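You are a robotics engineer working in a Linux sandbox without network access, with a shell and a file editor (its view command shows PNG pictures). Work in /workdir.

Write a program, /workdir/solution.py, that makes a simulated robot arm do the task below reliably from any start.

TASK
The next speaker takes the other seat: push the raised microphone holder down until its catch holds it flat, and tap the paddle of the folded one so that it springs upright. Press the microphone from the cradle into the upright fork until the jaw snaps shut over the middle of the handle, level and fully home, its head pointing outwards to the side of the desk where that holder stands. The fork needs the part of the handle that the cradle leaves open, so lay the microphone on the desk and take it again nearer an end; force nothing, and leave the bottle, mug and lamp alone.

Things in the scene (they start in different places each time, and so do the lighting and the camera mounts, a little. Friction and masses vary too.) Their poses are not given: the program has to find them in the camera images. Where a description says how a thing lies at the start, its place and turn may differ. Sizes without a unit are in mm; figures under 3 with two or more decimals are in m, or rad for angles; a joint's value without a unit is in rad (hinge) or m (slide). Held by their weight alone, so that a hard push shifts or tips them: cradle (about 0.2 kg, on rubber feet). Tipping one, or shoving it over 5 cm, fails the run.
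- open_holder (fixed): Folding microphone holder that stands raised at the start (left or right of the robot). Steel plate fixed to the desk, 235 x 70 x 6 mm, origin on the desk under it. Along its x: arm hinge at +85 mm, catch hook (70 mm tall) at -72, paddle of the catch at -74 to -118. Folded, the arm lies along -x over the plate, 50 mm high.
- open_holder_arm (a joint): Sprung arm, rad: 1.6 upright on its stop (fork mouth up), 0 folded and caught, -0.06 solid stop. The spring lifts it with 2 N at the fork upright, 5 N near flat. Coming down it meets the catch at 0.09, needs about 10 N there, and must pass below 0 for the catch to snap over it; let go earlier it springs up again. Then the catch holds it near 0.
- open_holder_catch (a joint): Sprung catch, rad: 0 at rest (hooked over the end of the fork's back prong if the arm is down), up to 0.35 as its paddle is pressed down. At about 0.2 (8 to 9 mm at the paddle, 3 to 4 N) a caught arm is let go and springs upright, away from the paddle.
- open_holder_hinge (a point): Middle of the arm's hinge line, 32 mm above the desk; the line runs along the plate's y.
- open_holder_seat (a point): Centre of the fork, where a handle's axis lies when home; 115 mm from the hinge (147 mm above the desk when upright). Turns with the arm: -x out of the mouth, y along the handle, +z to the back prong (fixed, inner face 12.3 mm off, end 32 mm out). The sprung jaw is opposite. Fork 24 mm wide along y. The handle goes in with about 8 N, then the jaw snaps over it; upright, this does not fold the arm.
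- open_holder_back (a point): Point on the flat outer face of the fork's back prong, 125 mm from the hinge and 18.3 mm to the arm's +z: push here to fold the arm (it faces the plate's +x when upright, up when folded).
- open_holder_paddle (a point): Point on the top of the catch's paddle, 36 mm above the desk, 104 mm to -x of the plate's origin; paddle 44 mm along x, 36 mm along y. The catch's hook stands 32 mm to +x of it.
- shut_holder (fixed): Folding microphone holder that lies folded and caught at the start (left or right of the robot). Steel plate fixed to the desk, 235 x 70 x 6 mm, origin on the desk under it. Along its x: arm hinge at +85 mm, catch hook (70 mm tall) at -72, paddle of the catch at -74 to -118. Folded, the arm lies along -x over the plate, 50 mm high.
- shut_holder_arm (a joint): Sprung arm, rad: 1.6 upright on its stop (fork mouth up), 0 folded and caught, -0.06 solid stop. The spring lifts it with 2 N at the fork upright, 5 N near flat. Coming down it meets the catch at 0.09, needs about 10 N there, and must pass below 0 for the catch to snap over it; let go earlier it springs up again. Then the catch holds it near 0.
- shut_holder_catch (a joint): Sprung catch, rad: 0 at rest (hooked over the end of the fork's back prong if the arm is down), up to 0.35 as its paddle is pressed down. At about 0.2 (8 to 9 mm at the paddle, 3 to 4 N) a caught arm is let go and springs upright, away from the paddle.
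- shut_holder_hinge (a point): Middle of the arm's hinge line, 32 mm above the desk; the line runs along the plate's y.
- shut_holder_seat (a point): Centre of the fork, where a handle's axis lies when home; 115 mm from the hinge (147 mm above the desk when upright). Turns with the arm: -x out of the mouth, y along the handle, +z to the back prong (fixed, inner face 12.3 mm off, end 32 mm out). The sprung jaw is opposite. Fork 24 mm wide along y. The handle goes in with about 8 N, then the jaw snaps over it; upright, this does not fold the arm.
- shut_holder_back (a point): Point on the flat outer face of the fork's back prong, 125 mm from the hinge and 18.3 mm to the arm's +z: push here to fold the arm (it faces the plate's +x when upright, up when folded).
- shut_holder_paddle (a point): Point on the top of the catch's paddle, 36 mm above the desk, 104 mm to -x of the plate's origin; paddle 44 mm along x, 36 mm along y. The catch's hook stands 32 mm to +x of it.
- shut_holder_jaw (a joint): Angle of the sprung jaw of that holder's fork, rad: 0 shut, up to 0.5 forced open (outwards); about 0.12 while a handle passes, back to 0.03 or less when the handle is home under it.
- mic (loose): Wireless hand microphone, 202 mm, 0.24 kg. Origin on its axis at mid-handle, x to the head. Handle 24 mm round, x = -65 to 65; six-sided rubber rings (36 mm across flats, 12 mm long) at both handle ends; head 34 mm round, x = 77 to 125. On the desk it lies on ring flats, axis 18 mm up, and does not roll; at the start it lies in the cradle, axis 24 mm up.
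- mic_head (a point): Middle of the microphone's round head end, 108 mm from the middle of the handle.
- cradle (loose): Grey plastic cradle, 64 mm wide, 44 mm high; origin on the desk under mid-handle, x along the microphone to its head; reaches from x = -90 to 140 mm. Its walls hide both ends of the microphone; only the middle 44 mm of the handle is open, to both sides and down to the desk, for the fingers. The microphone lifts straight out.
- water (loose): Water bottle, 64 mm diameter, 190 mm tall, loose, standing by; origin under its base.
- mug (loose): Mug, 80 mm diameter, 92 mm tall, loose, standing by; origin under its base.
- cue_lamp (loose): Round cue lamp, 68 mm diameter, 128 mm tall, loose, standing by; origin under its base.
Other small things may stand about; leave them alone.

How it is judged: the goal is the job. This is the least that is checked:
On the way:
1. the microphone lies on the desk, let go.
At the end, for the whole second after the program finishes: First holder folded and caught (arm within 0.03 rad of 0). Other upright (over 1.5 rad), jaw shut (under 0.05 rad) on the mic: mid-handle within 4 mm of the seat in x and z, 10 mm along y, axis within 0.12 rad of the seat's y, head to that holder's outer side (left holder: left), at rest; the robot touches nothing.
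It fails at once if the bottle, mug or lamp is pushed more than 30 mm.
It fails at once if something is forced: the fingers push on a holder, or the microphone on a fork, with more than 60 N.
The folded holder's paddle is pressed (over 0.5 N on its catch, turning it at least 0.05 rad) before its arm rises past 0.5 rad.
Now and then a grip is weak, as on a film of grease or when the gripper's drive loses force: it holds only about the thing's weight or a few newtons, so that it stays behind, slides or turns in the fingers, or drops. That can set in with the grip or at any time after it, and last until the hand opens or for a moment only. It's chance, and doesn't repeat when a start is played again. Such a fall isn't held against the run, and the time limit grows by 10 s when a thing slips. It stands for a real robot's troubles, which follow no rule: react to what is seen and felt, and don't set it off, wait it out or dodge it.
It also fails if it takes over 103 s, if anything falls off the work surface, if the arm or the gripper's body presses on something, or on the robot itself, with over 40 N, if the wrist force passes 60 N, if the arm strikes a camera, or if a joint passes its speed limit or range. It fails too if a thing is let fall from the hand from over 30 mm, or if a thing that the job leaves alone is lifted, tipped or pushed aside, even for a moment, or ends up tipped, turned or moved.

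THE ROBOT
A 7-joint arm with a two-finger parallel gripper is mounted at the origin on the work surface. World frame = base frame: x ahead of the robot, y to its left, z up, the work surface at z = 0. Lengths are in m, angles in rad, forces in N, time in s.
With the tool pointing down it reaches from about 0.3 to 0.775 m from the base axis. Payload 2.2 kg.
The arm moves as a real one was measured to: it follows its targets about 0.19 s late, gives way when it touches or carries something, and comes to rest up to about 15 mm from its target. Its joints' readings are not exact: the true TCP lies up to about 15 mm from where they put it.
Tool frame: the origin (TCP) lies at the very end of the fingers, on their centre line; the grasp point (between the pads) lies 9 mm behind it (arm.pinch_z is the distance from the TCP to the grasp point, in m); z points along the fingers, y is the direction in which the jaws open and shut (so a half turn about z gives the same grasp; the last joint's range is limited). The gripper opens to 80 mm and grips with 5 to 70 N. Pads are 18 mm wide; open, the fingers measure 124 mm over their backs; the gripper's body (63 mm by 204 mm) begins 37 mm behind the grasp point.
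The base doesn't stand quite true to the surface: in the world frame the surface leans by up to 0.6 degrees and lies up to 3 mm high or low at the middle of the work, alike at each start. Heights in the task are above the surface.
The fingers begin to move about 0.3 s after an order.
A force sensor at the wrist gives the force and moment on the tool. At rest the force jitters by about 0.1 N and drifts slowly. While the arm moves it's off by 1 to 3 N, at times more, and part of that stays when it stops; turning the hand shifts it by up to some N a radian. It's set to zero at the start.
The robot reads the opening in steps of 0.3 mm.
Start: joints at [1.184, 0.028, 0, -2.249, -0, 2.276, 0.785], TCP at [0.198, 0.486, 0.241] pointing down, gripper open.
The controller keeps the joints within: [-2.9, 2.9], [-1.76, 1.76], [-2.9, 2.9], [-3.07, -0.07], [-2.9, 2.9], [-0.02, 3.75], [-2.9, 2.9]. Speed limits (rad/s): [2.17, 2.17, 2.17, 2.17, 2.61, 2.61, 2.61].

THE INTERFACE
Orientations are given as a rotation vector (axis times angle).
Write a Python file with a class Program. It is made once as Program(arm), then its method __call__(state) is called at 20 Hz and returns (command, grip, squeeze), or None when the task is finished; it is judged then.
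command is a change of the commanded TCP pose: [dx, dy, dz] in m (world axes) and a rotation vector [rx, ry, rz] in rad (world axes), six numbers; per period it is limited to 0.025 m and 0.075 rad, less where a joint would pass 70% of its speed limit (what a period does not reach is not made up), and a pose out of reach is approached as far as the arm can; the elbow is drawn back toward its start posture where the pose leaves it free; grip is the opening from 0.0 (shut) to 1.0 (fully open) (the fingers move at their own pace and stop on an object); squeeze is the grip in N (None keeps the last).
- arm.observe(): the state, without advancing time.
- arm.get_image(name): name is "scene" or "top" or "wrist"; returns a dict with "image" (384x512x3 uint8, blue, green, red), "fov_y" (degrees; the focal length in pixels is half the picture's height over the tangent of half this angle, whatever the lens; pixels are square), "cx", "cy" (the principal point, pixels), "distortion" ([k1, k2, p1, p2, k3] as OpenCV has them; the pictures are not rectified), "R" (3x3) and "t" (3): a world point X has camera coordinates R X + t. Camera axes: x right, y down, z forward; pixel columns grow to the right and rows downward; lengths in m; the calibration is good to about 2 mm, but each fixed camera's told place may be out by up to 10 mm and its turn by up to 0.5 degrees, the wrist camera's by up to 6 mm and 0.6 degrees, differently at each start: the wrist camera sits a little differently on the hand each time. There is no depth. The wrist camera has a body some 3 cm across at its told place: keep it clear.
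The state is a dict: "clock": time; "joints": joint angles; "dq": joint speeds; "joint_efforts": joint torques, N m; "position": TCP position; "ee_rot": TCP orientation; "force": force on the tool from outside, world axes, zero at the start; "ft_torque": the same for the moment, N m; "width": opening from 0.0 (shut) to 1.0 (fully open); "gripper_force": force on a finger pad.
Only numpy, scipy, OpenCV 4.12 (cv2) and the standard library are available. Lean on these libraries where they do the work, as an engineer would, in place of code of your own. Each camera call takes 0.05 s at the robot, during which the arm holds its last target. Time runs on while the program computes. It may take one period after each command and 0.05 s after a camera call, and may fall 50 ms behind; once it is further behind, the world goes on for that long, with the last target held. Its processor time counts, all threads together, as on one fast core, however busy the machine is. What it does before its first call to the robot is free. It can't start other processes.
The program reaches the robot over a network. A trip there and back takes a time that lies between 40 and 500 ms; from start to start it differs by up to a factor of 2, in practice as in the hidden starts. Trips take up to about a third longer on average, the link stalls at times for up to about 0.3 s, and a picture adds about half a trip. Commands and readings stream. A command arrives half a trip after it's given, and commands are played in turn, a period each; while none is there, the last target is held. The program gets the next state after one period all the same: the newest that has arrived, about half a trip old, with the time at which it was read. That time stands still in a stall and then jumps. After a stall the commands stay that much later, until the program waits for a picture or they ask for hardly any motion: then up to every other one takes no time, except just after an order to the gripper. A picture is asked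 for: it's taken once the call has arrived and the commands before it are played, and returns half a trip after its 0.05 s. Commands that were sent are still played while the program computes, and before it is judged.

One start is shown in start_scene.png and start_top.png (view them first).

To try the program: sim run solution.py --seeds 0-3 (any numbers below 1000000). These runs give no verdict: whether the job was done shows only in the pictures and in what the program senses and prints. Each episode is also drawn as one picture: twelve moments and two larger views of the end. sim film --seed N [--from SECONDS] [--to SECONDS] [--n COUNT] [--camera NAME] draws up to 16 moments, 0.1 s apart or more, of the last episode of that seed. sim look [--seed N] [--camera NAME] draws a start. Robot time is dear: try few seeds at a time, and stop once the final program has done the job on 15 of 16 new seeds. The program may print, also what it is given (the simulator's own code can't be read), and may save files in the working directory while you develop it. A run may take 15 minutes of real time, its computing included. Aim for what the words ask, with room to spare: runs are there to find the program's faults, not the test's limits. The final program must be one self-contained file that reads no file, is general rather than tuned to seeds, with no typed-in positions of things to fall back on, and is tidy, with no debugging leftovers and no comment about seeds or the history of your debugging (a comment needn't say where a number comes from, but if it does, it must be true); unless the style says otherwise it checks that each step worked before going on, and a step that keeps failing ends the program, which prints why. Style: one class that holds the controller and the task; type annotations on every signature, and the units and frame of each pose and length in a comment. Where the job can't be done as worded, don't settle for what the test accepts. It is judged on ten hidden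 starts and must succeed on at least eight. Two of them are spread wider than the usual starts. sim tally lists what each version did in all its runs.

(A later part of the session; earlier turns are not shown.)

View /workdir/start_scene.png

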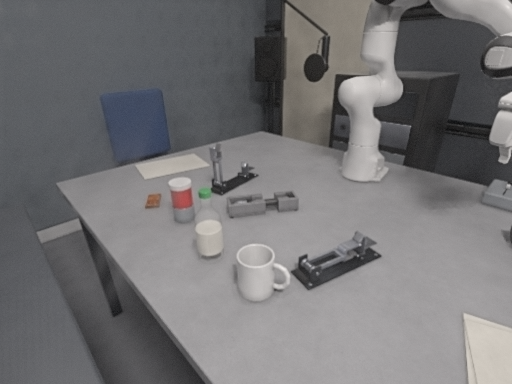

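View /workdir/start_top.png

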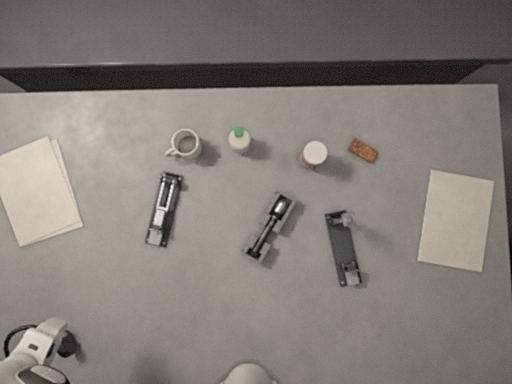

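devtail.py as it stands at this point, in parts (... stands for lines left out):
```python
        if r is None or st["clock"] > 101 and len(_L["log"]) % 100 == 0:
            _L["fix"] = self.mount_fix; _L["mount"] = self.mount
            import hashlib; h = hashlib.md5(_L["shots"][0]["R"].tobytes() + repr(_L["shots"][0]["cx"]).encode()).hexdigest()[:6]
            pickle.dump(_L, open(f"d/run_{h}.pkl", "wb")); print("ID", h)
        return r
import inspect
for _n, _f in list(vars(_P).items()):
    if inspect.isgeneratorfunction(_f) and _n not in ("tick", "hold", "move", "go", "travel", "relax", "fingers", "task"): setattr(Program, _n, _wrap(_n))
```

```bash
cd /workdir; python3 - <<'E'
s=open('solution.py').read()
def rep(a,b):
    global s
    assert a in s,a
    s=s.replace(a,b)
rep("    (2, UNSEEN, box((72, 98), (-26, 26), (6, 42)))]      # hinge block","    (2, UNSEEN, box((72, 98), (-26, 26), (6, 42))),      # hinge\n    (2, UNSEEN, box((104, 119), (-21, 21), (0, 25)))]    # the arm's stop")
rep("min(12, ends[-1] / 2)","min(24, ends[-1] / 1.2)")
rep("lathe([(79.1, 17), (108","lathe([(80, 17), (108")
rep('''    (0, DARK, lathe([(-64, 12), (59.9, 12)])),
    (0, LIGHT, lathe([(60, 12.3), (62.5, 12.3)])),  # bright band
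''','''    (0, DARK, lathe([(-64, 12), (57.7, 12)])),
    (0, LIGHT, lathe([(57.8, 12.3), (60.3, 12.3)])),  # bright band
''')
rep('''    (0, LIGHT, lathe([(77.1, 17), (79, 17)])),      # where the head meets its ring
    (0, EITHER, HEAD)]                              # from near, the head mirrors the desk
''','''    (0, LIGHT, lathe([(77.1, 17), (79, 17)])),        # where the head meets its ring
    (1, UNSEEN, lathe([(78.5, 17.2), (81, 17.2)])),   # no edge between that and the rest
    (0, EITHER, HEAD)]                                # from near, the head mirrors the desk
''')
rep("20.8","20.4")
a=s.index("# ---------------------------------------------------------------- the robot")
s=s[:a]+'''# ---------------------------------------------------------------- the robot

SAFE_Z = 0.22         # m, world: TCP height at which a held microphone clears everything
CARRY_Z = 0.175       # m, world: the same while both holders are folded
MID_GRIP = pose(x=0.003, z=-0.009)  # the hand in the microphone's frame, at mid-handle
END_GRIP = pose(x=0.044, z=-0.008)  # the same near the head, where the hand clears the fork
OPEN = 0.06           # m, between the pads
FIRM, SLACK = 65.0, 10.0  # N, squeeze
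ATTEMPTS = 3
# How far (m, rad) each entry of a first guess of a pose may be out.
STANDING = np.array([0.02, 0.02, 0.01, 0.1, 0.004, 0.004])
LYING = np.array([0.02, 0.02, 0.01, 0.1, 0.004, 0.004])
LOOSE = np.array([0.02, 0.02, 0.02, 0.1, 0.1, 0.02])
NEAR = np.array([0.005, 0.005, 0.003, 0.02, 0.004, 0.01])
IN_HAND = np.array([0.003, 0.002, 0.002, 0.005, 0.03, 0.02])


def variants(yaws: Sequence[float] = (0.0,), heights: Sequence[float] = (0.0,),
             pitches: Sequence[float] = (0.0,)) -> list[Array]:
    """Every combination of these changes (rad, m, rad) to a pose."""
    return [pose(z=z, yaw=yaw, pitch=pitch) for yaw, z, pitch in itertools.product(yaws, heights, pitches)]


class Program:
    """The controller and the task. Each step is a generator that yields one command a period."""

    def __init__(self, arm: Any) -> None:
        self.arm = arm
        self.state = arm.observe()
        self.fresh = False                 # whether the last state was a new one
        self.lean = np.zeros(3)            # rad, true hand against read: radial, tangential, up
        self.goal = self.hand()            # world pose where the hand should be
        self.sent = self.goal.copy()       # world pose commanded so far, as the joints read it
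        self.trim = np.zeros(6)            # m and rad, added to the goal against friction and sag
        self.trail = deque([self.goal] * 18, maxlen=18)  # recent goals
        self.forces = deque([np.zeros(3)], maxlen=8)     # recent readings, N, world axes
        self.tare = np.zeros(3)            # N, world axes
        self.opening, self.squeeze = FULL_OPENING, FIRM  # m, N
        self.mount = pose()                # wrist camera in the hand frame, as told
        self.mount_fix = pose()            # the fingers as seen, in the hand frame as told
        self.finger_row = np.inf           # px, where the fingers begin in the wrist picture
        self.steps = self.task()

    def __call__(self, state: dict[str, Any]) -> Command | None:
        self.fresh = state["clock"] > self.state["clock"]
        self.state = state
        self.forces.append(np.array(state["force"]))
        try:
            return next(self.steps, None)
        except RuntimeError as reason:
            print(f"Stopped at {state['clock']:.1f} s: {reason}.")
            return None

    # ------------------------------------------------------------ sensing

    def leaned(self, hand: Array, sign: float = 1.0) -> Array:
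        """The true world pose of the hand from the read one, or with sign -1 the reverse."""
        bearing = np.arctan2(hand[1], hand[0])
        lean = Rotation.from_rotvec(sign * Rotation.from_euler("z", bearing).apply(self.lean))
        return as_pose(hand[:3], lean * attitude(hand), hand[3])

    def hand(self) -> Array:
        """World pose of the hand, with its yaw counted within the last joint's range."""
        origin = np.array(self.state["position"])
        turn = Rotation.from_rotvec(self.state["ee_rot"]) * FLIP
        return self.leaned(as_pose(origin, turn, np.arctan2(origin[1], origin[0]) + np.pi / 4))

    def force(self) -> Array:
        """Force on the hand (N, world axes) since the last tare, lightly smoothed."""
        return np.mean(list(self.forces)[-2:], axis=0) - self.tare

    def zero_force(self) -> None:
        self.tare = np.mean(self.forces, axis=0)

    def gap(self) -> float:
        """Distance between the pads (m)."""
        return self.state["width"] * FULL_OPENING

    def holding(self) -> bool:
        """Whether the pads are a handle's width apart."""
        return 0.019 < self.gap() < 0.029

    def wrist_view(self) -> View:
        """A wrist picture with the corrected camera pose, and the hand's world pose at the time."""
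        view = make_view(self.arm.get_image("wrist"))
        hand = compose(camera_pose(view), inverse(self.mount))
        view["hand"] = self.leaned(as_pose(hand[:3], attitude(hand), self.goal[3]))
        camera = compose(compose(view["hand"], inverse(self.mount_fix)), self.mount)
        view["eye"], view["rot"] = camera[:3], attitude(camera).as_matrix().T
        view["limit"][1] = self.finger_row - 6
        return view

    def calibrate_mount(self) -> None:
        """Correct the wrist camera's mount from where it sees the open fingertips."""
        view, hand = make_view(self.arm.get_image("wrist")), self.hand()
        self.mount = compose(inverse(hand), camera_pose(view))
        seen, _ = sweep(view, hand, FINGERTIPS, (40, 40), blur=2.5)
        seen, share = refine(view, seen, FINGERTIPS, np.array([0.004] * 3 + [0.005] * 3), (10, 5, 3))
        self.mount_fix = compose(inverse(hand), seen)
        if share < 0.3 or np.linalg.norm(self.mount_fix[:3]) > 0.013:
            raise RuntimeError("the wrist camera does not see the fingertips")
        self.finger_row = project(view, place(seen, box((9,), (-45, 45), (0,))))[:, 1].min()

    def survey(self) -> tuple[View, Array, Array, Array]:
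        """The top view, and rough world poses of the cradle, the raised and the folded holder."""
        view = make_view(self.arm.get_image("top"))
        turns = variants(np.radians(np.arange(-54, 55, 3)))
        metre = view["focal"] / view["eye"][2]  # px per m on the desk
        reach = (int(0.3 * metre), int(0.22 * metre))
        cradle, score = sweep(view, pose(0.5), CRADLE, reach, turns, 0.3)
        found = [sweep(view, pose(0.5, cradle[1] + side * 0.37), PLATE_RIM, reach, turns, 0.3)
                 for side in (-1, 1)]
        holders, scores = zip(*found)
        if min(score, *scores) < 0.15:
            raise RuntimeError("the top camera does not show the cradle and both holders")
        raised, folded = (holders[k] for k in np.argsort([rail_contrast(view, h) for h in holders]))
        return view, cradle, raised, folded

    # ------------------------------------------------------------ motion

    def tick(self, goal: Array, trim_height: bool = False) -> Generator[Command, None, None]:
        """Command one period. At low speed, the hand's distance from its recent path is trimmed away."""
        self.goal = goal
        self.trail.append(goal)
        scale = np.array([1, 1, 1, 0.2, 0.2, 0.2])  # m per m and per rad
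        if self.fresh and np.linalg.norm((self.trail[0] - self.trail[-6]) * scale) < 0.06:
            errors = np.array(self.trail)[:-5] - self.hand()
            error = errors[np.linalg.norm(errors * scale, axis=1).argmin()]
            error[2] *= trim_height
            self.trim = np.clip(self.trim + 1.3 * PERIOD * error, -0.05 / scale, 0.05 / scale)
        target = self.leaned(goal + self.trim, -1.0)
        turn = attitude(target) * attitude(self.sent).inv()
        change, self.sent = np.r_[target[:3] - self.sent[:3], turn.as_rotvec()], target
        yield change, self.opening / FULL_OPENING, self.squeeze

    def hold(self, duration: float) -> Generator[Command, None, None]:
        for _ in range(round(duration / PERIOD)):
            yield from self.tick(self.goal)

    def settle(self, tolerance: float, patience: float) -> Generator[Command, None, None]:
        """Wait, up to `patience` s, until the hand stays within the tolerance (m) of its goal."""
        calm = 0
        for _ in range(round(patience / PERIOD)):
            error = np.abs(self.goal - self.hand())
            near = error[:2].max() < tolerance and error[2] < 0.0025 and error[3:].max() < 10 * tolerance
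            calm = calm + 1 if near else 0
            if calm >= 3:
                return
            yield from self.tick(self.goal, trim_height=self.force()[2] < 4.0)

    def move(self, *waypoints: Array, speed: float = 0.25,
             limit: float = 25.0) -> Generator[Command, None, bool]:
        """Move through world poses at a mean speed (m/s), rounding the corners.

        Returns False, having backed off, if the force passes the limit (N).
        """
        start = self.goal
        legs = np.diff(np.vstack([start, *waypoints]), axis=0)
        lengths = np.linalg.norm(legs[:, :3], axis=1)
        durations = np.maximum.reduce([lengths / speed, 2.2 * np.sqrt(lengths), np.abs(legs[:, 3]) / 0.8,
                                       np.abs(legs[:, 4]) / 0.25, np.full(len(legs), PERIOD)])
        overlaps = 0.35 * np.minimum(durations[:-1], durations[1:])
        begins = np.r_[0, np.cumsum(durations[:-1] - overlaps)]
        for k in range(int(np.ceil((begins[-1] + durations[-1]) / PERIOD))):
            if np.linalg.norm(self.force()) > limit:
                for goal in list(self.trail)[::-1]:
                    yield from self.tick(goal)
                return False
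            phase = np.clip(((k + 1) * PERIOD - begins) / durations, 0, 1)
            yield from self.tick(start + (0.5 - 0.5 * np.cos(np.pi * phase)) @ legs)
        return True

    def go(self, *waypoints: Array, speed: float = 0.25) -> Generator[Command, None, None]:
        """A move through what should be free space."""
        if not (yield from self.move(*waypoints, speed=speed)):
            raise RuntimeError("the hand ran into something")

    def travel(self, goal: Array) -> Generator[Command, None, None]:
        """Go to a world pose, crossing the desk at a safe height."""
        up, over = ([at_height(end, SAFE_Z)] if end[2] < SAFE_Z - 0.01 else [] for end in (self.goal, goal))
        yield from self.go(*up, *over, goal)

    def press(self, floor: float, limit: float, speed: float) -> Generator[Command, None, bool]:
        """Go down at a speed (m/s) to a force limit (N; True) or a TCP height (m, world; False)."""
        while self.force()[2] < limit and np.linalg.norm(self.force()) < 30.0:
            if self.hand()[2] < floor or self.goal[2] < floor - 0.06:
                return False
            yield from self.tick(self.goal - pose(z=speed * PERIOD * self.fresh))
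        return True

    def rise(self, z: float) -> Generator[Command, None, None]:
        """Come up out of a contact to a TCP height (m, world)."""
        yield from self.move(at_height(self.goal, z), limit=np.inf)

    def fingers(self, opening: float) -> Generator[Command, None, None]:
        """Move the fingers to an opening (m) and wait until they stop."""
        self.opening, self.squeeze = opening, FIRM
        before, gaps = self.gap(), deque(maxlen=3)
        for _ in range(50):
            yield from self.tick(self.goal)
            if self.fresh:
                gaps.append(self.gap())
            stopped = len(gaps) == 3 and np.ptp(gaps) < 0.0005 and abs(self.gap() - before) > 0.002
            if stopped or abs(self.gap() - opening) < 0.003:
                return

    def reachable(self, hand: Array) -> Array:
        """The world pose with its yaw brought into the last joint's range."""
        middle = np.arctan2(hand[1], hand[0]) + np.pi / 4
        hand = as_pose(hand[:3], attitude(hand), middle)
        hand[3] = np.clip(hand[3], middle - 2.8, middle + 2.8)
        return hand

    # ------------------------------------------------------------ looking

    def viewpoint(self, thing: Array, x: float, distance: float) -> Array:
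        """World pose of the hand that shows a thing's point x (m) from `distance` m, mid-picture."""
        ray = attitude(self.mount).apply([0.0, -0.085, 1.0])  # hand frame, clear of the fingers
        sight = self.mount[:3] + distance * ray / np.linalg.norm(ray)
        centre = self.reachable(compose(level(thing), pose(x)))
        return self.reachable(compose(centre, pose(*-sight)))

    def measure(self, guess: Array, model: list[Part], spread: Array, reach: int,
                tries: list[Array]) -> Generator[Command, None, tuple[View, Array, float]]:
        """Let the arm stop and fit a model within `reach` px of a guess: view, world pose, quality."""
        yield from self.hold(0.25)
        view = self.wrist_view()
        found, _ = sweep(view, guess, model, (reach, reach), tries)
        return view, *refine(view, found, model, spread, (5, 3, 2))

    def locate(self, name: str, guess: Array, model: list[Part], x: float,
               distance: float) -> Generator[Command, None, tuple[View, Array]]:
        """Look at a thing that stands on the desk: the view and the thing's world pose."""
        tries = variants((-0.05, -0.025, 0.0, 0.025, 0.05), (-0.005, 0.005))
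        for attempt in range(ATTEMPTS):
            yield from self.travel(self.viewpoint(guess, x - 0.015 * attempt, distance + 0.015 * attempt))
            view, found, share = yield from self.measure(guess, model, STANDING, 55 + 15 * attempt, tries)
            if share > 0.5:
                return view, level(found)
        raise RuntimeError(f"the wrist camera does not find the {name}")

    def calibrate_lean(self, holder: Array) -> Generator[Command, None, Array]:
        """Find the hand's lean from how the raised holder seems to shift between two heights.

        Returns the holder's corrected world pose.
        """
        high, seen_high = yield from self.locate("raised holder", holder, RAISED, -0.02, 0.48)
        low, seen_low = yield from self.locate("raised holder", seen_high, RAISED, -0.005, 0.35)
        bearing = np.arctan2(low["hand"][1], low["hand"][0])
        drift = Rotation.from_euler("z", -bearing).apply(seen_low[:3] - seen_high[:3])  # m, radial first
        lean = np.array([drift[1], -drift[0], 0.0]) / (high["hand"][2] - low["hand"][2])
        if np.linalg.norm(lean) > 0.12:
            raise RuntimeError("two looks at the raised holder disagree")
        self.lean = lean
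        self.goal = self.leaned(self.goal)
        return level(compose(self.leaned(low["hand"]), compose(inverse(low["hand"]), seen_low)))

    # ------------------------------------------------------------ the holders

    def fold(self, holder: Array) -> Generator[Command, None, None]:
        """Push the raised arm down along its arc with the shut fingertips until the catch holds it."""
        def pushing(angle: float) -> Array:
            """World pose of the hand whose rear fingertip edge lies on the back of the fork."""
            outward = np.array([-np.cos(angle), 0, np.sin(angle)])
            normal = np.array([np.sin(angle), 0, np.cos(angle)])
            return compose(holder, pose(*(HINGE + 0.128 * outward + BACK_FACE * normal + (0.009, 0, 0))))

        for attempt in range(ATTEMPTS):
            yield from self.travel(compose(pushing(UPRIGHT), pose(x=0.018)))
            yield from self.hold(0.3)
            self.zero_force()
            free_trim = self.trim
            yield from self.move(pushing(UPRIGHT), speed=0.06)
            for angle in np.arange(UPRIGHT, 0.15, -0.55 * PERIOD):
                if np.linalg.norm(self.force()) > 25.0:
                    raise RuntimeError("the raised holder does not give way")
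                yield from self.tick(pushing(angle))
            yield from self.move(at_height(pushing(0.0), self.goal[2]))
            yield from self.press(pushing(-0.1)[2], 16.0 + 3 * attempt, 0.03)
            yield from self.hold(0.2)
            yield from self.rise(0.1)
            self.trim = free_trim
            yield from self.travel(compose(holder, pose(0.03, 0.0, SAFE_Z)))
            yield from self.hold(0.1)
            if rail_contrast(self.wrist_view(), holder) > RAILS:
                return
        raise RuntimeError("the catch does not hold the raised holder down")

    def release(self, holder: Array, side: float) -> Generator[Command, None, Array]:
        """Tap the folded holder's paddle; returns the world pose of the microphone when it is home."""
        self.opening = 0.0
        _, holder = yield from self.locate("folded holder", holder, PLATE, 0.0, 0.4)
        # The hand leans back, which keeps the camera out of the springing arm's way.
        above = compose(holder, pose(-0.099, 0.0, 0.056, pitch=-0.38))
        for attempt in range(ATTEMPTS):
            yield from self.go(at_height(above, 0.14), above)
            yield from self.settle(0.003, 1.5)
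            self.zero_force()
            free_trim = self.trim
            yield from self.press(holder[2] + 0.034 - 0.005 * attempt, 7.0 + 2 * attempt, 0.03)
            yield from self.hold(0.15)
            yield from self.rise(0.1)
            self.trim = free_trim
            yield from self.travel(compose(holder, pose(0.05, side * 0.005, 0.245, side * np.pi / 2)))
            view, found, share = yield from self.measure(holder, RAISED, STANDING, 30, variants((-0.02, 0, 0.02)))
            found = found if share > 0.5 else holder
            if rail_contrast(view, found) < RAILS:
                return compose(find_seat(view, found), pose(yaw=side * np.pi / 2))
        raise RuntimeError("the folded holder does not spring up")

    # ------------------------------------------------------------ the microphone

    def look_for_mic(self, guess: Array, reach: int,
                     tries: list[Array]) -> Generator[Command, None, Array | None]:
        """World pose of the microphone if the wrist camera finds it within `reach` px of the guess."""
        self.opening = OPEN
        yield from self.travel(self.viewpoint(guess, 0.024, 0.36 if guess[2] < 0.1 else 0.3))
        view, mic, share = yield from self.measure(guess, MIC, LYING, reach, tries)
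        if share < 0.6:  # it may lie propped on something, or the other way round
            tries = variants((0.0, np.pi), (0.0, 0.015, 0.03), (-0.3, -0.15, 0.0, 0.15, 0.3))
            other, _ = sweep(view, mic, MIC, (25, 25), tries)
            other, other_share = refine(view, other, MIC, LOOSE, (5, 3, 2))
            if other_share > share + 0.08:
                mic, share = other, other_share
        return mic if share > 0.45 else None

    def find_mic(self, guess: Array | None) -> Generator[Command, None, Array]:
        """World pose of the microphone: near the guess, or else wherever the top camera shows it."""
        tries = variants(np.arange(-0.12, 0.13, 0.04))
        mic = None if guess is None else (yield from self.look_for_mic(guess, 70, tries))
        aside = -np.sign(self.goal[1]) or 1.0
        for side in (aside, -aside):
            if mic is not None:
                break
            self.opening = OPEN
            bearing = side * 1.15
            yield from self.travel(pose(0.42 * np.cos(bearing), 0.42 * np.sin(bearing), 0.28,
                                        np.clip(self.goal[3], bearing - 1.5, bearing + 1.5)))
            view = make_view(self.arm.get_image("top"))
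            metre = view["focal"] / view["eye"][2]  # px per m on the desk
            guess, score = sweep(view, pose(0.5, 0.0, MIC_ON_DESK), MIC_AFAR, (int(0.62 * metre), int(0.3 * metre)),
                                 variants(np.radians(np.arange(0, 360, 6))), 0.3)
            if score > 0.4:
                mic = yield from self.look_for_mic(guess, 70, tries)
        if mic is None:
            raise RuntimeError("the microphone is nowhere to be seen")
        return mic

    def in_hand(self, expected: Array) -> Generator[Command, None, Array | None]:
        """The microphone's pose in the hand frame, or None if it is not about where expected."""
        yield from self.hold(0.15)
        if not self.holding():
            return None
        view = self.wrist_view()
        heights = variants(heights=np.arange(-0.006, 0.007, 0.003))
        mic, _ = sweep(view, compose(view["hand"], expected), MIC, (14, 45), heights, 2.0)
        mic, share = refine(view, mic, MIC, IN_HAND)
        held = compose(inverse(view["hand"]), mic)
        slip = np.abs(held - expected)
        print("held", held, round(share, 2))
        return held if share > 0.4 and slip[0] < 0.009 and slip[2] < 0.007 and slip[4] < 0.08 else None

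    def grasp(self, mic: Array, grip: Array) -> Generator[Command, None, Array | None]:
        """Take the microphone (world pose) and lift it a little; its pose in the hand, or None."""
        self.opening = OPEN
        yield from self.travel(self.reachable(compose(unrolled(mic), grip)) + pose(z=0.06))
        heights = variants(heights=np.arange(-0.008, 0.009, 0.004))
        _, near, share = yield from self.measure(mic, MIC, NEAR, 35, heights)
        hand = self.reachable(compose(unrolled(near if share > 0.45 else mic), grip))
        yield from self.hold(0.2)
        self.zero_force()
        if not (yield from self.move(hand - pose(z=0.002), speed=0.045, limit=8.0)):
            return None
        yield from self.settle(0.002, 1.2)
        yield from self.fingers(0.0)
        if self.holding():
            yield from self.move(hand + pose(z=0.035), speed=0.06)
            yield from self.hold(0.1)
            held = yield from self.in_hand(inverse(grip))
            if held is not None:
                return held
            self.zero_force()
            yield from self.set_down(hand[2], 0.03)
        else:
            yield from self.fingers(OPEN)
        return None

    def set_down(self, z: float, speed: float) -> Generator[Command, None, None]:
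        """Lower the microphone (m/s) until it rests, expected at TCP height z (m, world), and let go."""
        yield from self.press(z - 0.015, 3.0, speed)
        if self.hand()[2] > z + 0.012:  # one end touches first: let it turn level between the pads
            self.squeeze = SLACK
            yield from self.hold(0.3)
            yield from self.press(z + 0.015, 12.0, 0.035)
            yield from self.press(z - 0.015, 7.0, 0.02)
        yield from self.rise(self.hand()[2] + 0.003)
        yield from self.fingers(OPEN)

    def lay(self, spot: Array, held: Array) -> Generator[Command, None, Array | None]:
        """Lay the microphone, held at this pose in the hand, on the spot (world).

        Returns its world pose, or None if it fell on the way.
        """
        hand = self.reachable(compose(spot, inverse(pose(*held[:3]))))
        yield from self.go(at_height(hand, self.goal[2]))
        steady = (yield from self.in_hand(held)) is not None
        if not self.holding():
            return None
        yield from self.go(hand + pose(z=0.028 if steady else 0.11))
        yield from self.hold(0.4)
        self.zero_force()
        yield from self.set_down(hand[2], 0.022 if steady else 0.035)
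        return level(compose(self.hand(), held))

    def insert(self, home: Array, held: Array) -> Generator[Command, None, bool]:
        """Press the held microphone into the fork and let go, or else keep it and lift it clear."""
        def hand_for(lift: float, shy: float) -> Array:
            """World pose of the hand with the handle `lift` m above the seat, `shy` m towards the jaw."""
            return compose(compose(home, pose(y=np.sign(home[3]) * shy, z=lift)), inverse(unrolled(held)))

        yield from self.travel(hand_for(0.08, 0.002))
        held = yield from self.in_hand(held)
        if held is None:
            return False
        yield from self.go(hand_for(0.052, 0.002), speed=0.05)
        yield from self.settle(0.0015, 2.0)
        self.zero_force()
        yield from self.move(hand_for(0.026, 0.001), speed=0.03)
        yield from self.press(hand_for(-0.005, 0.0)[2], 15.0, 0.02)
        yield from self.hold(0.4)
        depth = self.hand()[2] - hand_for(0.0, 0.0)[2]
        yield from self.rise(self.hand()[2] + 0.002)
        still = yield from self.in_hand(held)
        print("depth", depth)
        if still is not None and depth < 0.005:
            yield from self.fingers(OPEN)
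            return True
        if (yield from self.move(hand_for(0.08, 0.0), speed=0.06, limit=12.0)):
            return False
        yield from self.fingers(OPEN)  # the jaw has it
        return True

    # ------------------------------------------------------------ the job

    def unload_cradle(self, cradle: Array, spot: Array) -> Generator[Command, None, Array | None]:
        """Lay the microphone from the cradle on the desk; its world pose there, if known."""
        self.opening = OPEN
        _, cradle = yield from self.locate("cradle", cradle, CRADLE, 0.025, 0.4)
        mic = cradle + pose(z=MIC_IN_CRADLE)
        for _ in range(ATTEMPTS + 1):
            held = yield from self.grasp(mic, MID_GRIP)
            if held is not None:
                # Drawing back first keeps the head away from what stands beyond the cradle.
                up = at_height(self.goal, CARRY_Z)
                yield from self.go(up, compose(up, pose(x=-np.clip(np.hypot(*up[:2]) - 0.4, 0.0, 0.1))))
                laid = yield from self.lay(spot, held)
                if laid is not None:
                    return laid
            mic = yield from self.find_mic(mic if held is None else None)
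            if np.linalg.norm(mic[:2] - cradle[:2]) > 0.05:
                return mic
        raise RuntimeError("the microphone does not come out of the cradle")

    def mount_mic(self, mic: Array | None, home: Array, spot: Array) -> Generator[Command, None, None]:
        """Take the microphone near its head and clip it in, until it is seen at home."""
        for attempt in range(ATTEMPTS + 3):
            mic = yield from self.find_mic(mic)
            off = np.abs(compose(inverse(home), mic))
            print("off", compose(inverse(home), mic))
            if (off[:5] < (0.009, 0.005, 0.006, 0.1, 0.1)).all():
                return
            if attempt == ATTEMPTS + 2:
                break
            held = yield from self.grasp(mic, END_GRIP)
            if held is None:
                continue
            if (yield from self.insert(home, held)):
                mic = home
            elif self.holding():
                mic = yield from self.lay(spot, held)
            else:
                mic = None
        raise RuntimeError("the microphone does not go home in the fork")

    def task(self) -> Generator[Command, None, None]:
        """The folded holder is raised only once the cradle is empty: its arm would be in the hand's way."""
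        self.calibrate_mount()
        top, cradle, raised, folded = self.survey()
        side = np.sign(folded[1] - raised[1])
        spot = free_spot(top, cradle, compose(folded, SEAT + pose(yaw=side * np.pi / 2)))
        self.opening = 0.0
        raised = yield from self.calibrate_lean(raised)
        yield from self.fold(raised)
        mic = yield from self.unload_cradle(cradle, spot)
        home = yield from self.release(folded, side)
        yield from self.mount_mic(mic, home, spot)
        print(f"Done at {self.state['clock']:.1f} s.")
'''
rep('''def at_height(''','''def unrolled(frame: Array) -> Array:
    return pose(*frame[:5])


def at_height(''')
rep('''def project(''','''def camera_pose(view: View) -> Array:
    """World pose of the view's camera."""
    return as_pose(view["eye"], Rotation.from_matrix(view["rot"].T), 0.0)


def project(''')
rep('''def free_spot(''','''def find_seat(view: View, holder: Array) -> Array:
    """World pose of an upright holder's seat, with the holder's yaw, from the fork's own outline."""
    expected = level(compose(holder, SEAT))
    seat, _ = sweep(view, expected, FORK, (18, 18), blur=0.7)
    seat, share = refine(view, seat, FORK, np.array([0.003, 0.003, 0.0003, 0.002, 0.002, 0.002]), (3, 2))
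    return level(seat) if share > 0.45 else expected


def free_spot(''')
rep("MIC_ON_DESK, MIC_IN_CRADLE =","RAILS = 0.15                           # contrast that tells a folded arm from a bare plate\nMIC_ON_DESK, MIC_IN_CRADLE =")
open('solution.py','w').write(s)
d=open('devtail.py').read()
d=d.replace('"relax", "fingers"','"rise", "measure", "fingers"').replace('print("ID", h)','print("ID", h, "lean", self.lean, "fix", self.mount_fix[:3])')
open('devtail.py','w').write(d)
E
cat > t8.py <<'E'
from t5 import *
for fn in ('c0','c1'):
  L=pickle.load(open(f'd/{fn}.pkl','rb'))
  for v,f0,f,sh,n,t in L['fits'][1:8]:
    img=L['shots'][v['idx']];v=dict(v,log=make_view(img)['log'])
    g,_=sweep(v,L['fits'][1][1]+pose(.01,.01),PLATE,(55,55),variants((-0.05, -0.025, 0.0, 0.025, 0.05), (-0.005, 0.005)));print(*refine(v,g,PLATE,STANDING,(5,3,2)))
E
python3 t8.py; bash r.sh 0; python3 show.py 0
```

View /workdir/m.png

View /workdir/m2.png

```text
[ 0.5218 -0.1997  0.0038  0.1348  0.0007 -0.0001] 0.8600873900530966
[ 0.5219 -0.2     0.0039  0.1346  0.0006 -0.    ] 0.8480172954317658
[ 0.5217 -0.2004  0.0036  0.1343  0.0008 -0.0001] 0.8821794599087497
[ 0.5216 -0.2007  0.0037  0.1348  0.0007 -0.0002] 0.8639972801750012
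[ 0.522  -0.2003  0.0031  0.1338  0.0008 -0.    ] 0.8492061902904504
[ 0.5216 -0.2009  0.003   0.1336  0.0007 -0.0001] 0.842187331282881
[ 0.522  -0.2005  0.0032  0.1342  0.0009 -0.0001] 0.8764162455660812
[ 0.4183  0.3518  0.0049 -0.055  -0.0007  0.    ] 0.8269718643642305
[ 0.4193  0.3518  0.0066 -0.0544 -0.0006 -0.    ] 0.792158547012548
[ 0.4185  0.3517  0.0041 -0.0554 -0.001  -0.0001] 0.9441330294056967
[ 0.4184  0.3516  0.004  -0.0561 -0.0012 -0.0001] 0.9366977446051757
[ 0.4191  0.3515  0.0051 -0.0545 -0.0013 -0.0002] 0.9112718238660584
[ 0.4187  0.3516  0.005  -0.0557 -0.0011 -0.0001] 0.8849559867442239
[ 0.4186  0.3518  0.0054 -0.0546 -0.0009  0.    ] 0.8633693429341931
seed 0: ran (71.84 s, 0.7 s of it while the program computed)
  peaks (forces smoothed over 0.04 s; joint_speed as a share of its limit): {'wrist_N': 16.86, 'joint_speed': 0.69}
  printed:
    held [-0.0035 -0.0002  0.013   0.004   0.0136 -0.0105] 0.67
    held [-0.004  -0.0005  0.0085  0.0041 -0.0172 -0.0164] 0.71
    off [-0.2801 -0.2223 -0.1267 -0.0491  0.0003  0.0001]
    held [-0.0417 -0.0001  0.0122  0.0079  0.0202 -0.0082] 0.92
    held [-0.0418 -0.0003  0.0128  0.0106  0.0285 -0.0038] 0.9
    held [-0.0418 -0.0005  0.0133  0.0137  0.0428 -0.0036] 0.92
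    depth 0.004397234190576138
    off [ 0.0022  0.0004  0.0043 -0.0169  0.0003  0.    ]
    Done at 70.2 s.
    ID 87506f lean [0.0335 0.0008 0.    ] fix [-0.004  -0.0022  0.0015]
seed 0 drawn, picture: /workdir/pics/film_7_0.png
1 run
0.0 rails 0.355
0.0 rails 0.013
0.0    FIT FINGERTIPS [ 0.1994  0.4818  0.2435  1.1866 -0.0016  0.0027] share 0.92
2.6 locate (2.6s) -> [array([ 0.4973,  0.2907,  0.0036, -0.3855,  0.    ,  0.    ])]
2.6    FIT RAISED [ 0.4973  0.2907  0.0036 -0.3855 -0.0009 -0.    ] share 0.95
4.0 locate (1.4s) -> [array([ 0.4952,  0.2943,  0.0046, -0.3767,  0.    ,  0.    ])]
4.0 calibrate_lean (4.0s) -> [ 0.4911  0.3013  0.0055 -0.3764  0.      0.    ]
4.0    FIT RAISED [ 0.4952  0.2943  0.0046 -0.3767 -0.0013  0.    ] share 0.83
10.7 press (1.8s) -> True F=[-5.2944 -5.5322 16.2945] z=0.0478 floor=0.0429
12.8 rails 0.421
12.8 fold (8.8s) -> None
14.9 locate (2.1s) -> [array([ 0.6042, -0.0487,  0.0035, -0.4155,  0.    ,  0.    ])]
14.9    FIT CRADLE [ 0.6042 -0.0487  0.0035 -0.4155  0.0004  0.    ] share 0.83
16.8    FIT MIC [ 0.6076 -0.0461  0.0376 -0.4082 -0.0003  0.0002] share 0.68
19.7 settle (1.2s) -> None err=[-0.3976 -0.1642 -2.8494  3.0393 -1.7025 -2.7159]
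21.6 in_hand (0.2s) -> None
22.9 press (1.3s) -> True F=[2.0678 0.4629 3.0118] z=0.0395 floor=0.0136
24.1 set_down (2.5s) -> None
24.1 grasp (9.1s) -> None
25.9 look_for_mic (1.8s) -> [ 0.6031 -0.044   0.036  -0.4383 -0.0002 -0.    ]
25.9 find_mic (1.8s) -> [ 0.6031 -0.044   0.036  -0.4383 -0.0002 -0.    ]
25.9    FIT MIC [ 0.6031 -0.044   0.036  -0.4383 -0.0002 -0.    ] share 0.65
27.7    FIT MIC [ 0.6028 -0.0425  0.0309 -0.4364 -0.0009 -0.0004] share 0.58
30.4 settle (0.7s) -> None err=[ 0.1584 -0.0546 -1.0656  1.7702  1.0401 -1.5604]
32.4 in_hand (0.1s) -> [-0.0035 -0.0002  0.013   0.004   0.0136 -0.0105]
32.4 grasp (6.5s) -> [-0.0035 -0.0002  0.013   0.004   0.0136 -0.0105]
32.4    FIT MIC [ 0.6109 -0.0429  0.0587 -0.4324 -0.0067 -0.0057] share 0.67
35.5 in_hand (0.2s) -> [-0.004  -0.0005  0.0085  0.0041 -0.0172 -0.0164]
35.5    FIT MIC [ 0.3523  0.0696  0.1736 -1.4287 -0.0278 -0.0633] share 0.71
38.3 press (1.3s) -> True F=[-1.5281 -0.3184  5.7672] z=0.0100 floor=-0.0100
39.4 set_down (2.4s) -> None
39.4 lay (5.4s) -> [ 0.3562  0.071   0.024  -1.4758  0.      0.    ]
39.4 unload_cradle (26.5s) -> [ 0.3562  0.071   0.024  -1.4758  0.      0.    ]
42.3 locate (2.9s) -> [array([ 0.5255, -0.1901,  0.0021,  0.1346,  0.    ,  0.    ])]
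42.3    FIT PLATE [ 0.5255 -0.1901  0.0021  0.1346  0.0008  0.0001] share 0.83
45.8 settle (1.3s) -> None err=[  0.1397  -2.2818  -0.3991  -2.7551   1.0364 -11.5637]
47.1 press (1.2s) -> False F=[-1.3866  1.0614  1.8187] z=0.0355 floor=0.0361
50.6 rails 0.062
50.6 release (11.2s) -> [ 0.6137 -0.1749  0.1489 -1.4278  0.      0.    ]
50.6    FIT RAISED [ 0.5277 -0.1895  0.0018  0.143  -0.0005 -0.0004] share 0.87
50.6    FIT FORK [ 0.6137 -0.1749  0.1489  0.143  -0.0002  0.0003] share 0.62
52.5 look_for_mic (1.8s) -> [ 0.3538  0.0707  0.0222 -1.4769  0.0003  0.0001]
52.5 find_mic (1.8s) -> [ 0.3538  0.0707  0.0222 -1.4769  0.0003  0.0001]
52.5    FIT MIC [ 0.3538  0.0707  0.0222 -1.4769  0.0003  0.0001] share 0.72
54.1    FIT MIC [ 0.3522  0.0723  0.0196 -1.4639  0.0012 -0.0009] share 0.80
56.3 settle (0.3s) -> None err=[-0.4294 -0.5152 -0.3501 -2.6351  0.7129  5.7281]
58.2 in_hand (0.2s) -> [-0.0417 -0.0001  0.0122  0.0079  0.0202 -0.0082]
58.2 grasp (5.7s) -> [-0.0417 -0.0001  0.0122  0.0079  0.0202 -0.0082]
58.2    FIT MIC [ 0.3577  0.0713  0.0474 -1.4571  0.0214  0.0082] share 0.92
60.7 in_hand (0.1s) -> [-0.0418 -0.0003  0.0128  0.0106  0.0285 -0.0038]
60.7    FIT MIC [ 0.6014 -0.1765  0.221  -1.4299 -0.0147  0.0024] share 0.90
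62.8 settle (1.3s) -> None err=[ 0.7085 -0.8567  1.0073 -3.962  -9.534  -0.0531]
66.5 press (2.8s) -> True F=[-5.6394 -0.215  15.0477] z=0.1421 floor=0.1322
67.5 in_hand (0.2s) -> [-0.0418 -0.0005  0.0133  0.0137  0.0428 -0.0036]
67.5    FIT MIC [ 0.6134 -0.1761  0.1552 -1.4218  0.0093  0.003 ] share 0.92
68.7 insert (10.5s) -> True
70.1 look_for_mic (1.4s) -> [ 0.6144 -0.177   0.1532 -1.4447  0.0003  0.    ]
70.1 find_mic (1.4s) -> [ 0.6144 -0.177   0.1532 -1.4447  0.0003  0.    ]
70.1 mount_mic (19.5s) -> None
70.1    FIT MIC [ 0.6144 -0.177   0.1532 -1.4447  0.0003  0.    ] share 0.69
fix [-0.004  -0.0022  0.0015  0.0039  0.0001  0.0028] [ 0.0701  0.0119  0.0915 -1.5715 -0.0013  2.8062]
```

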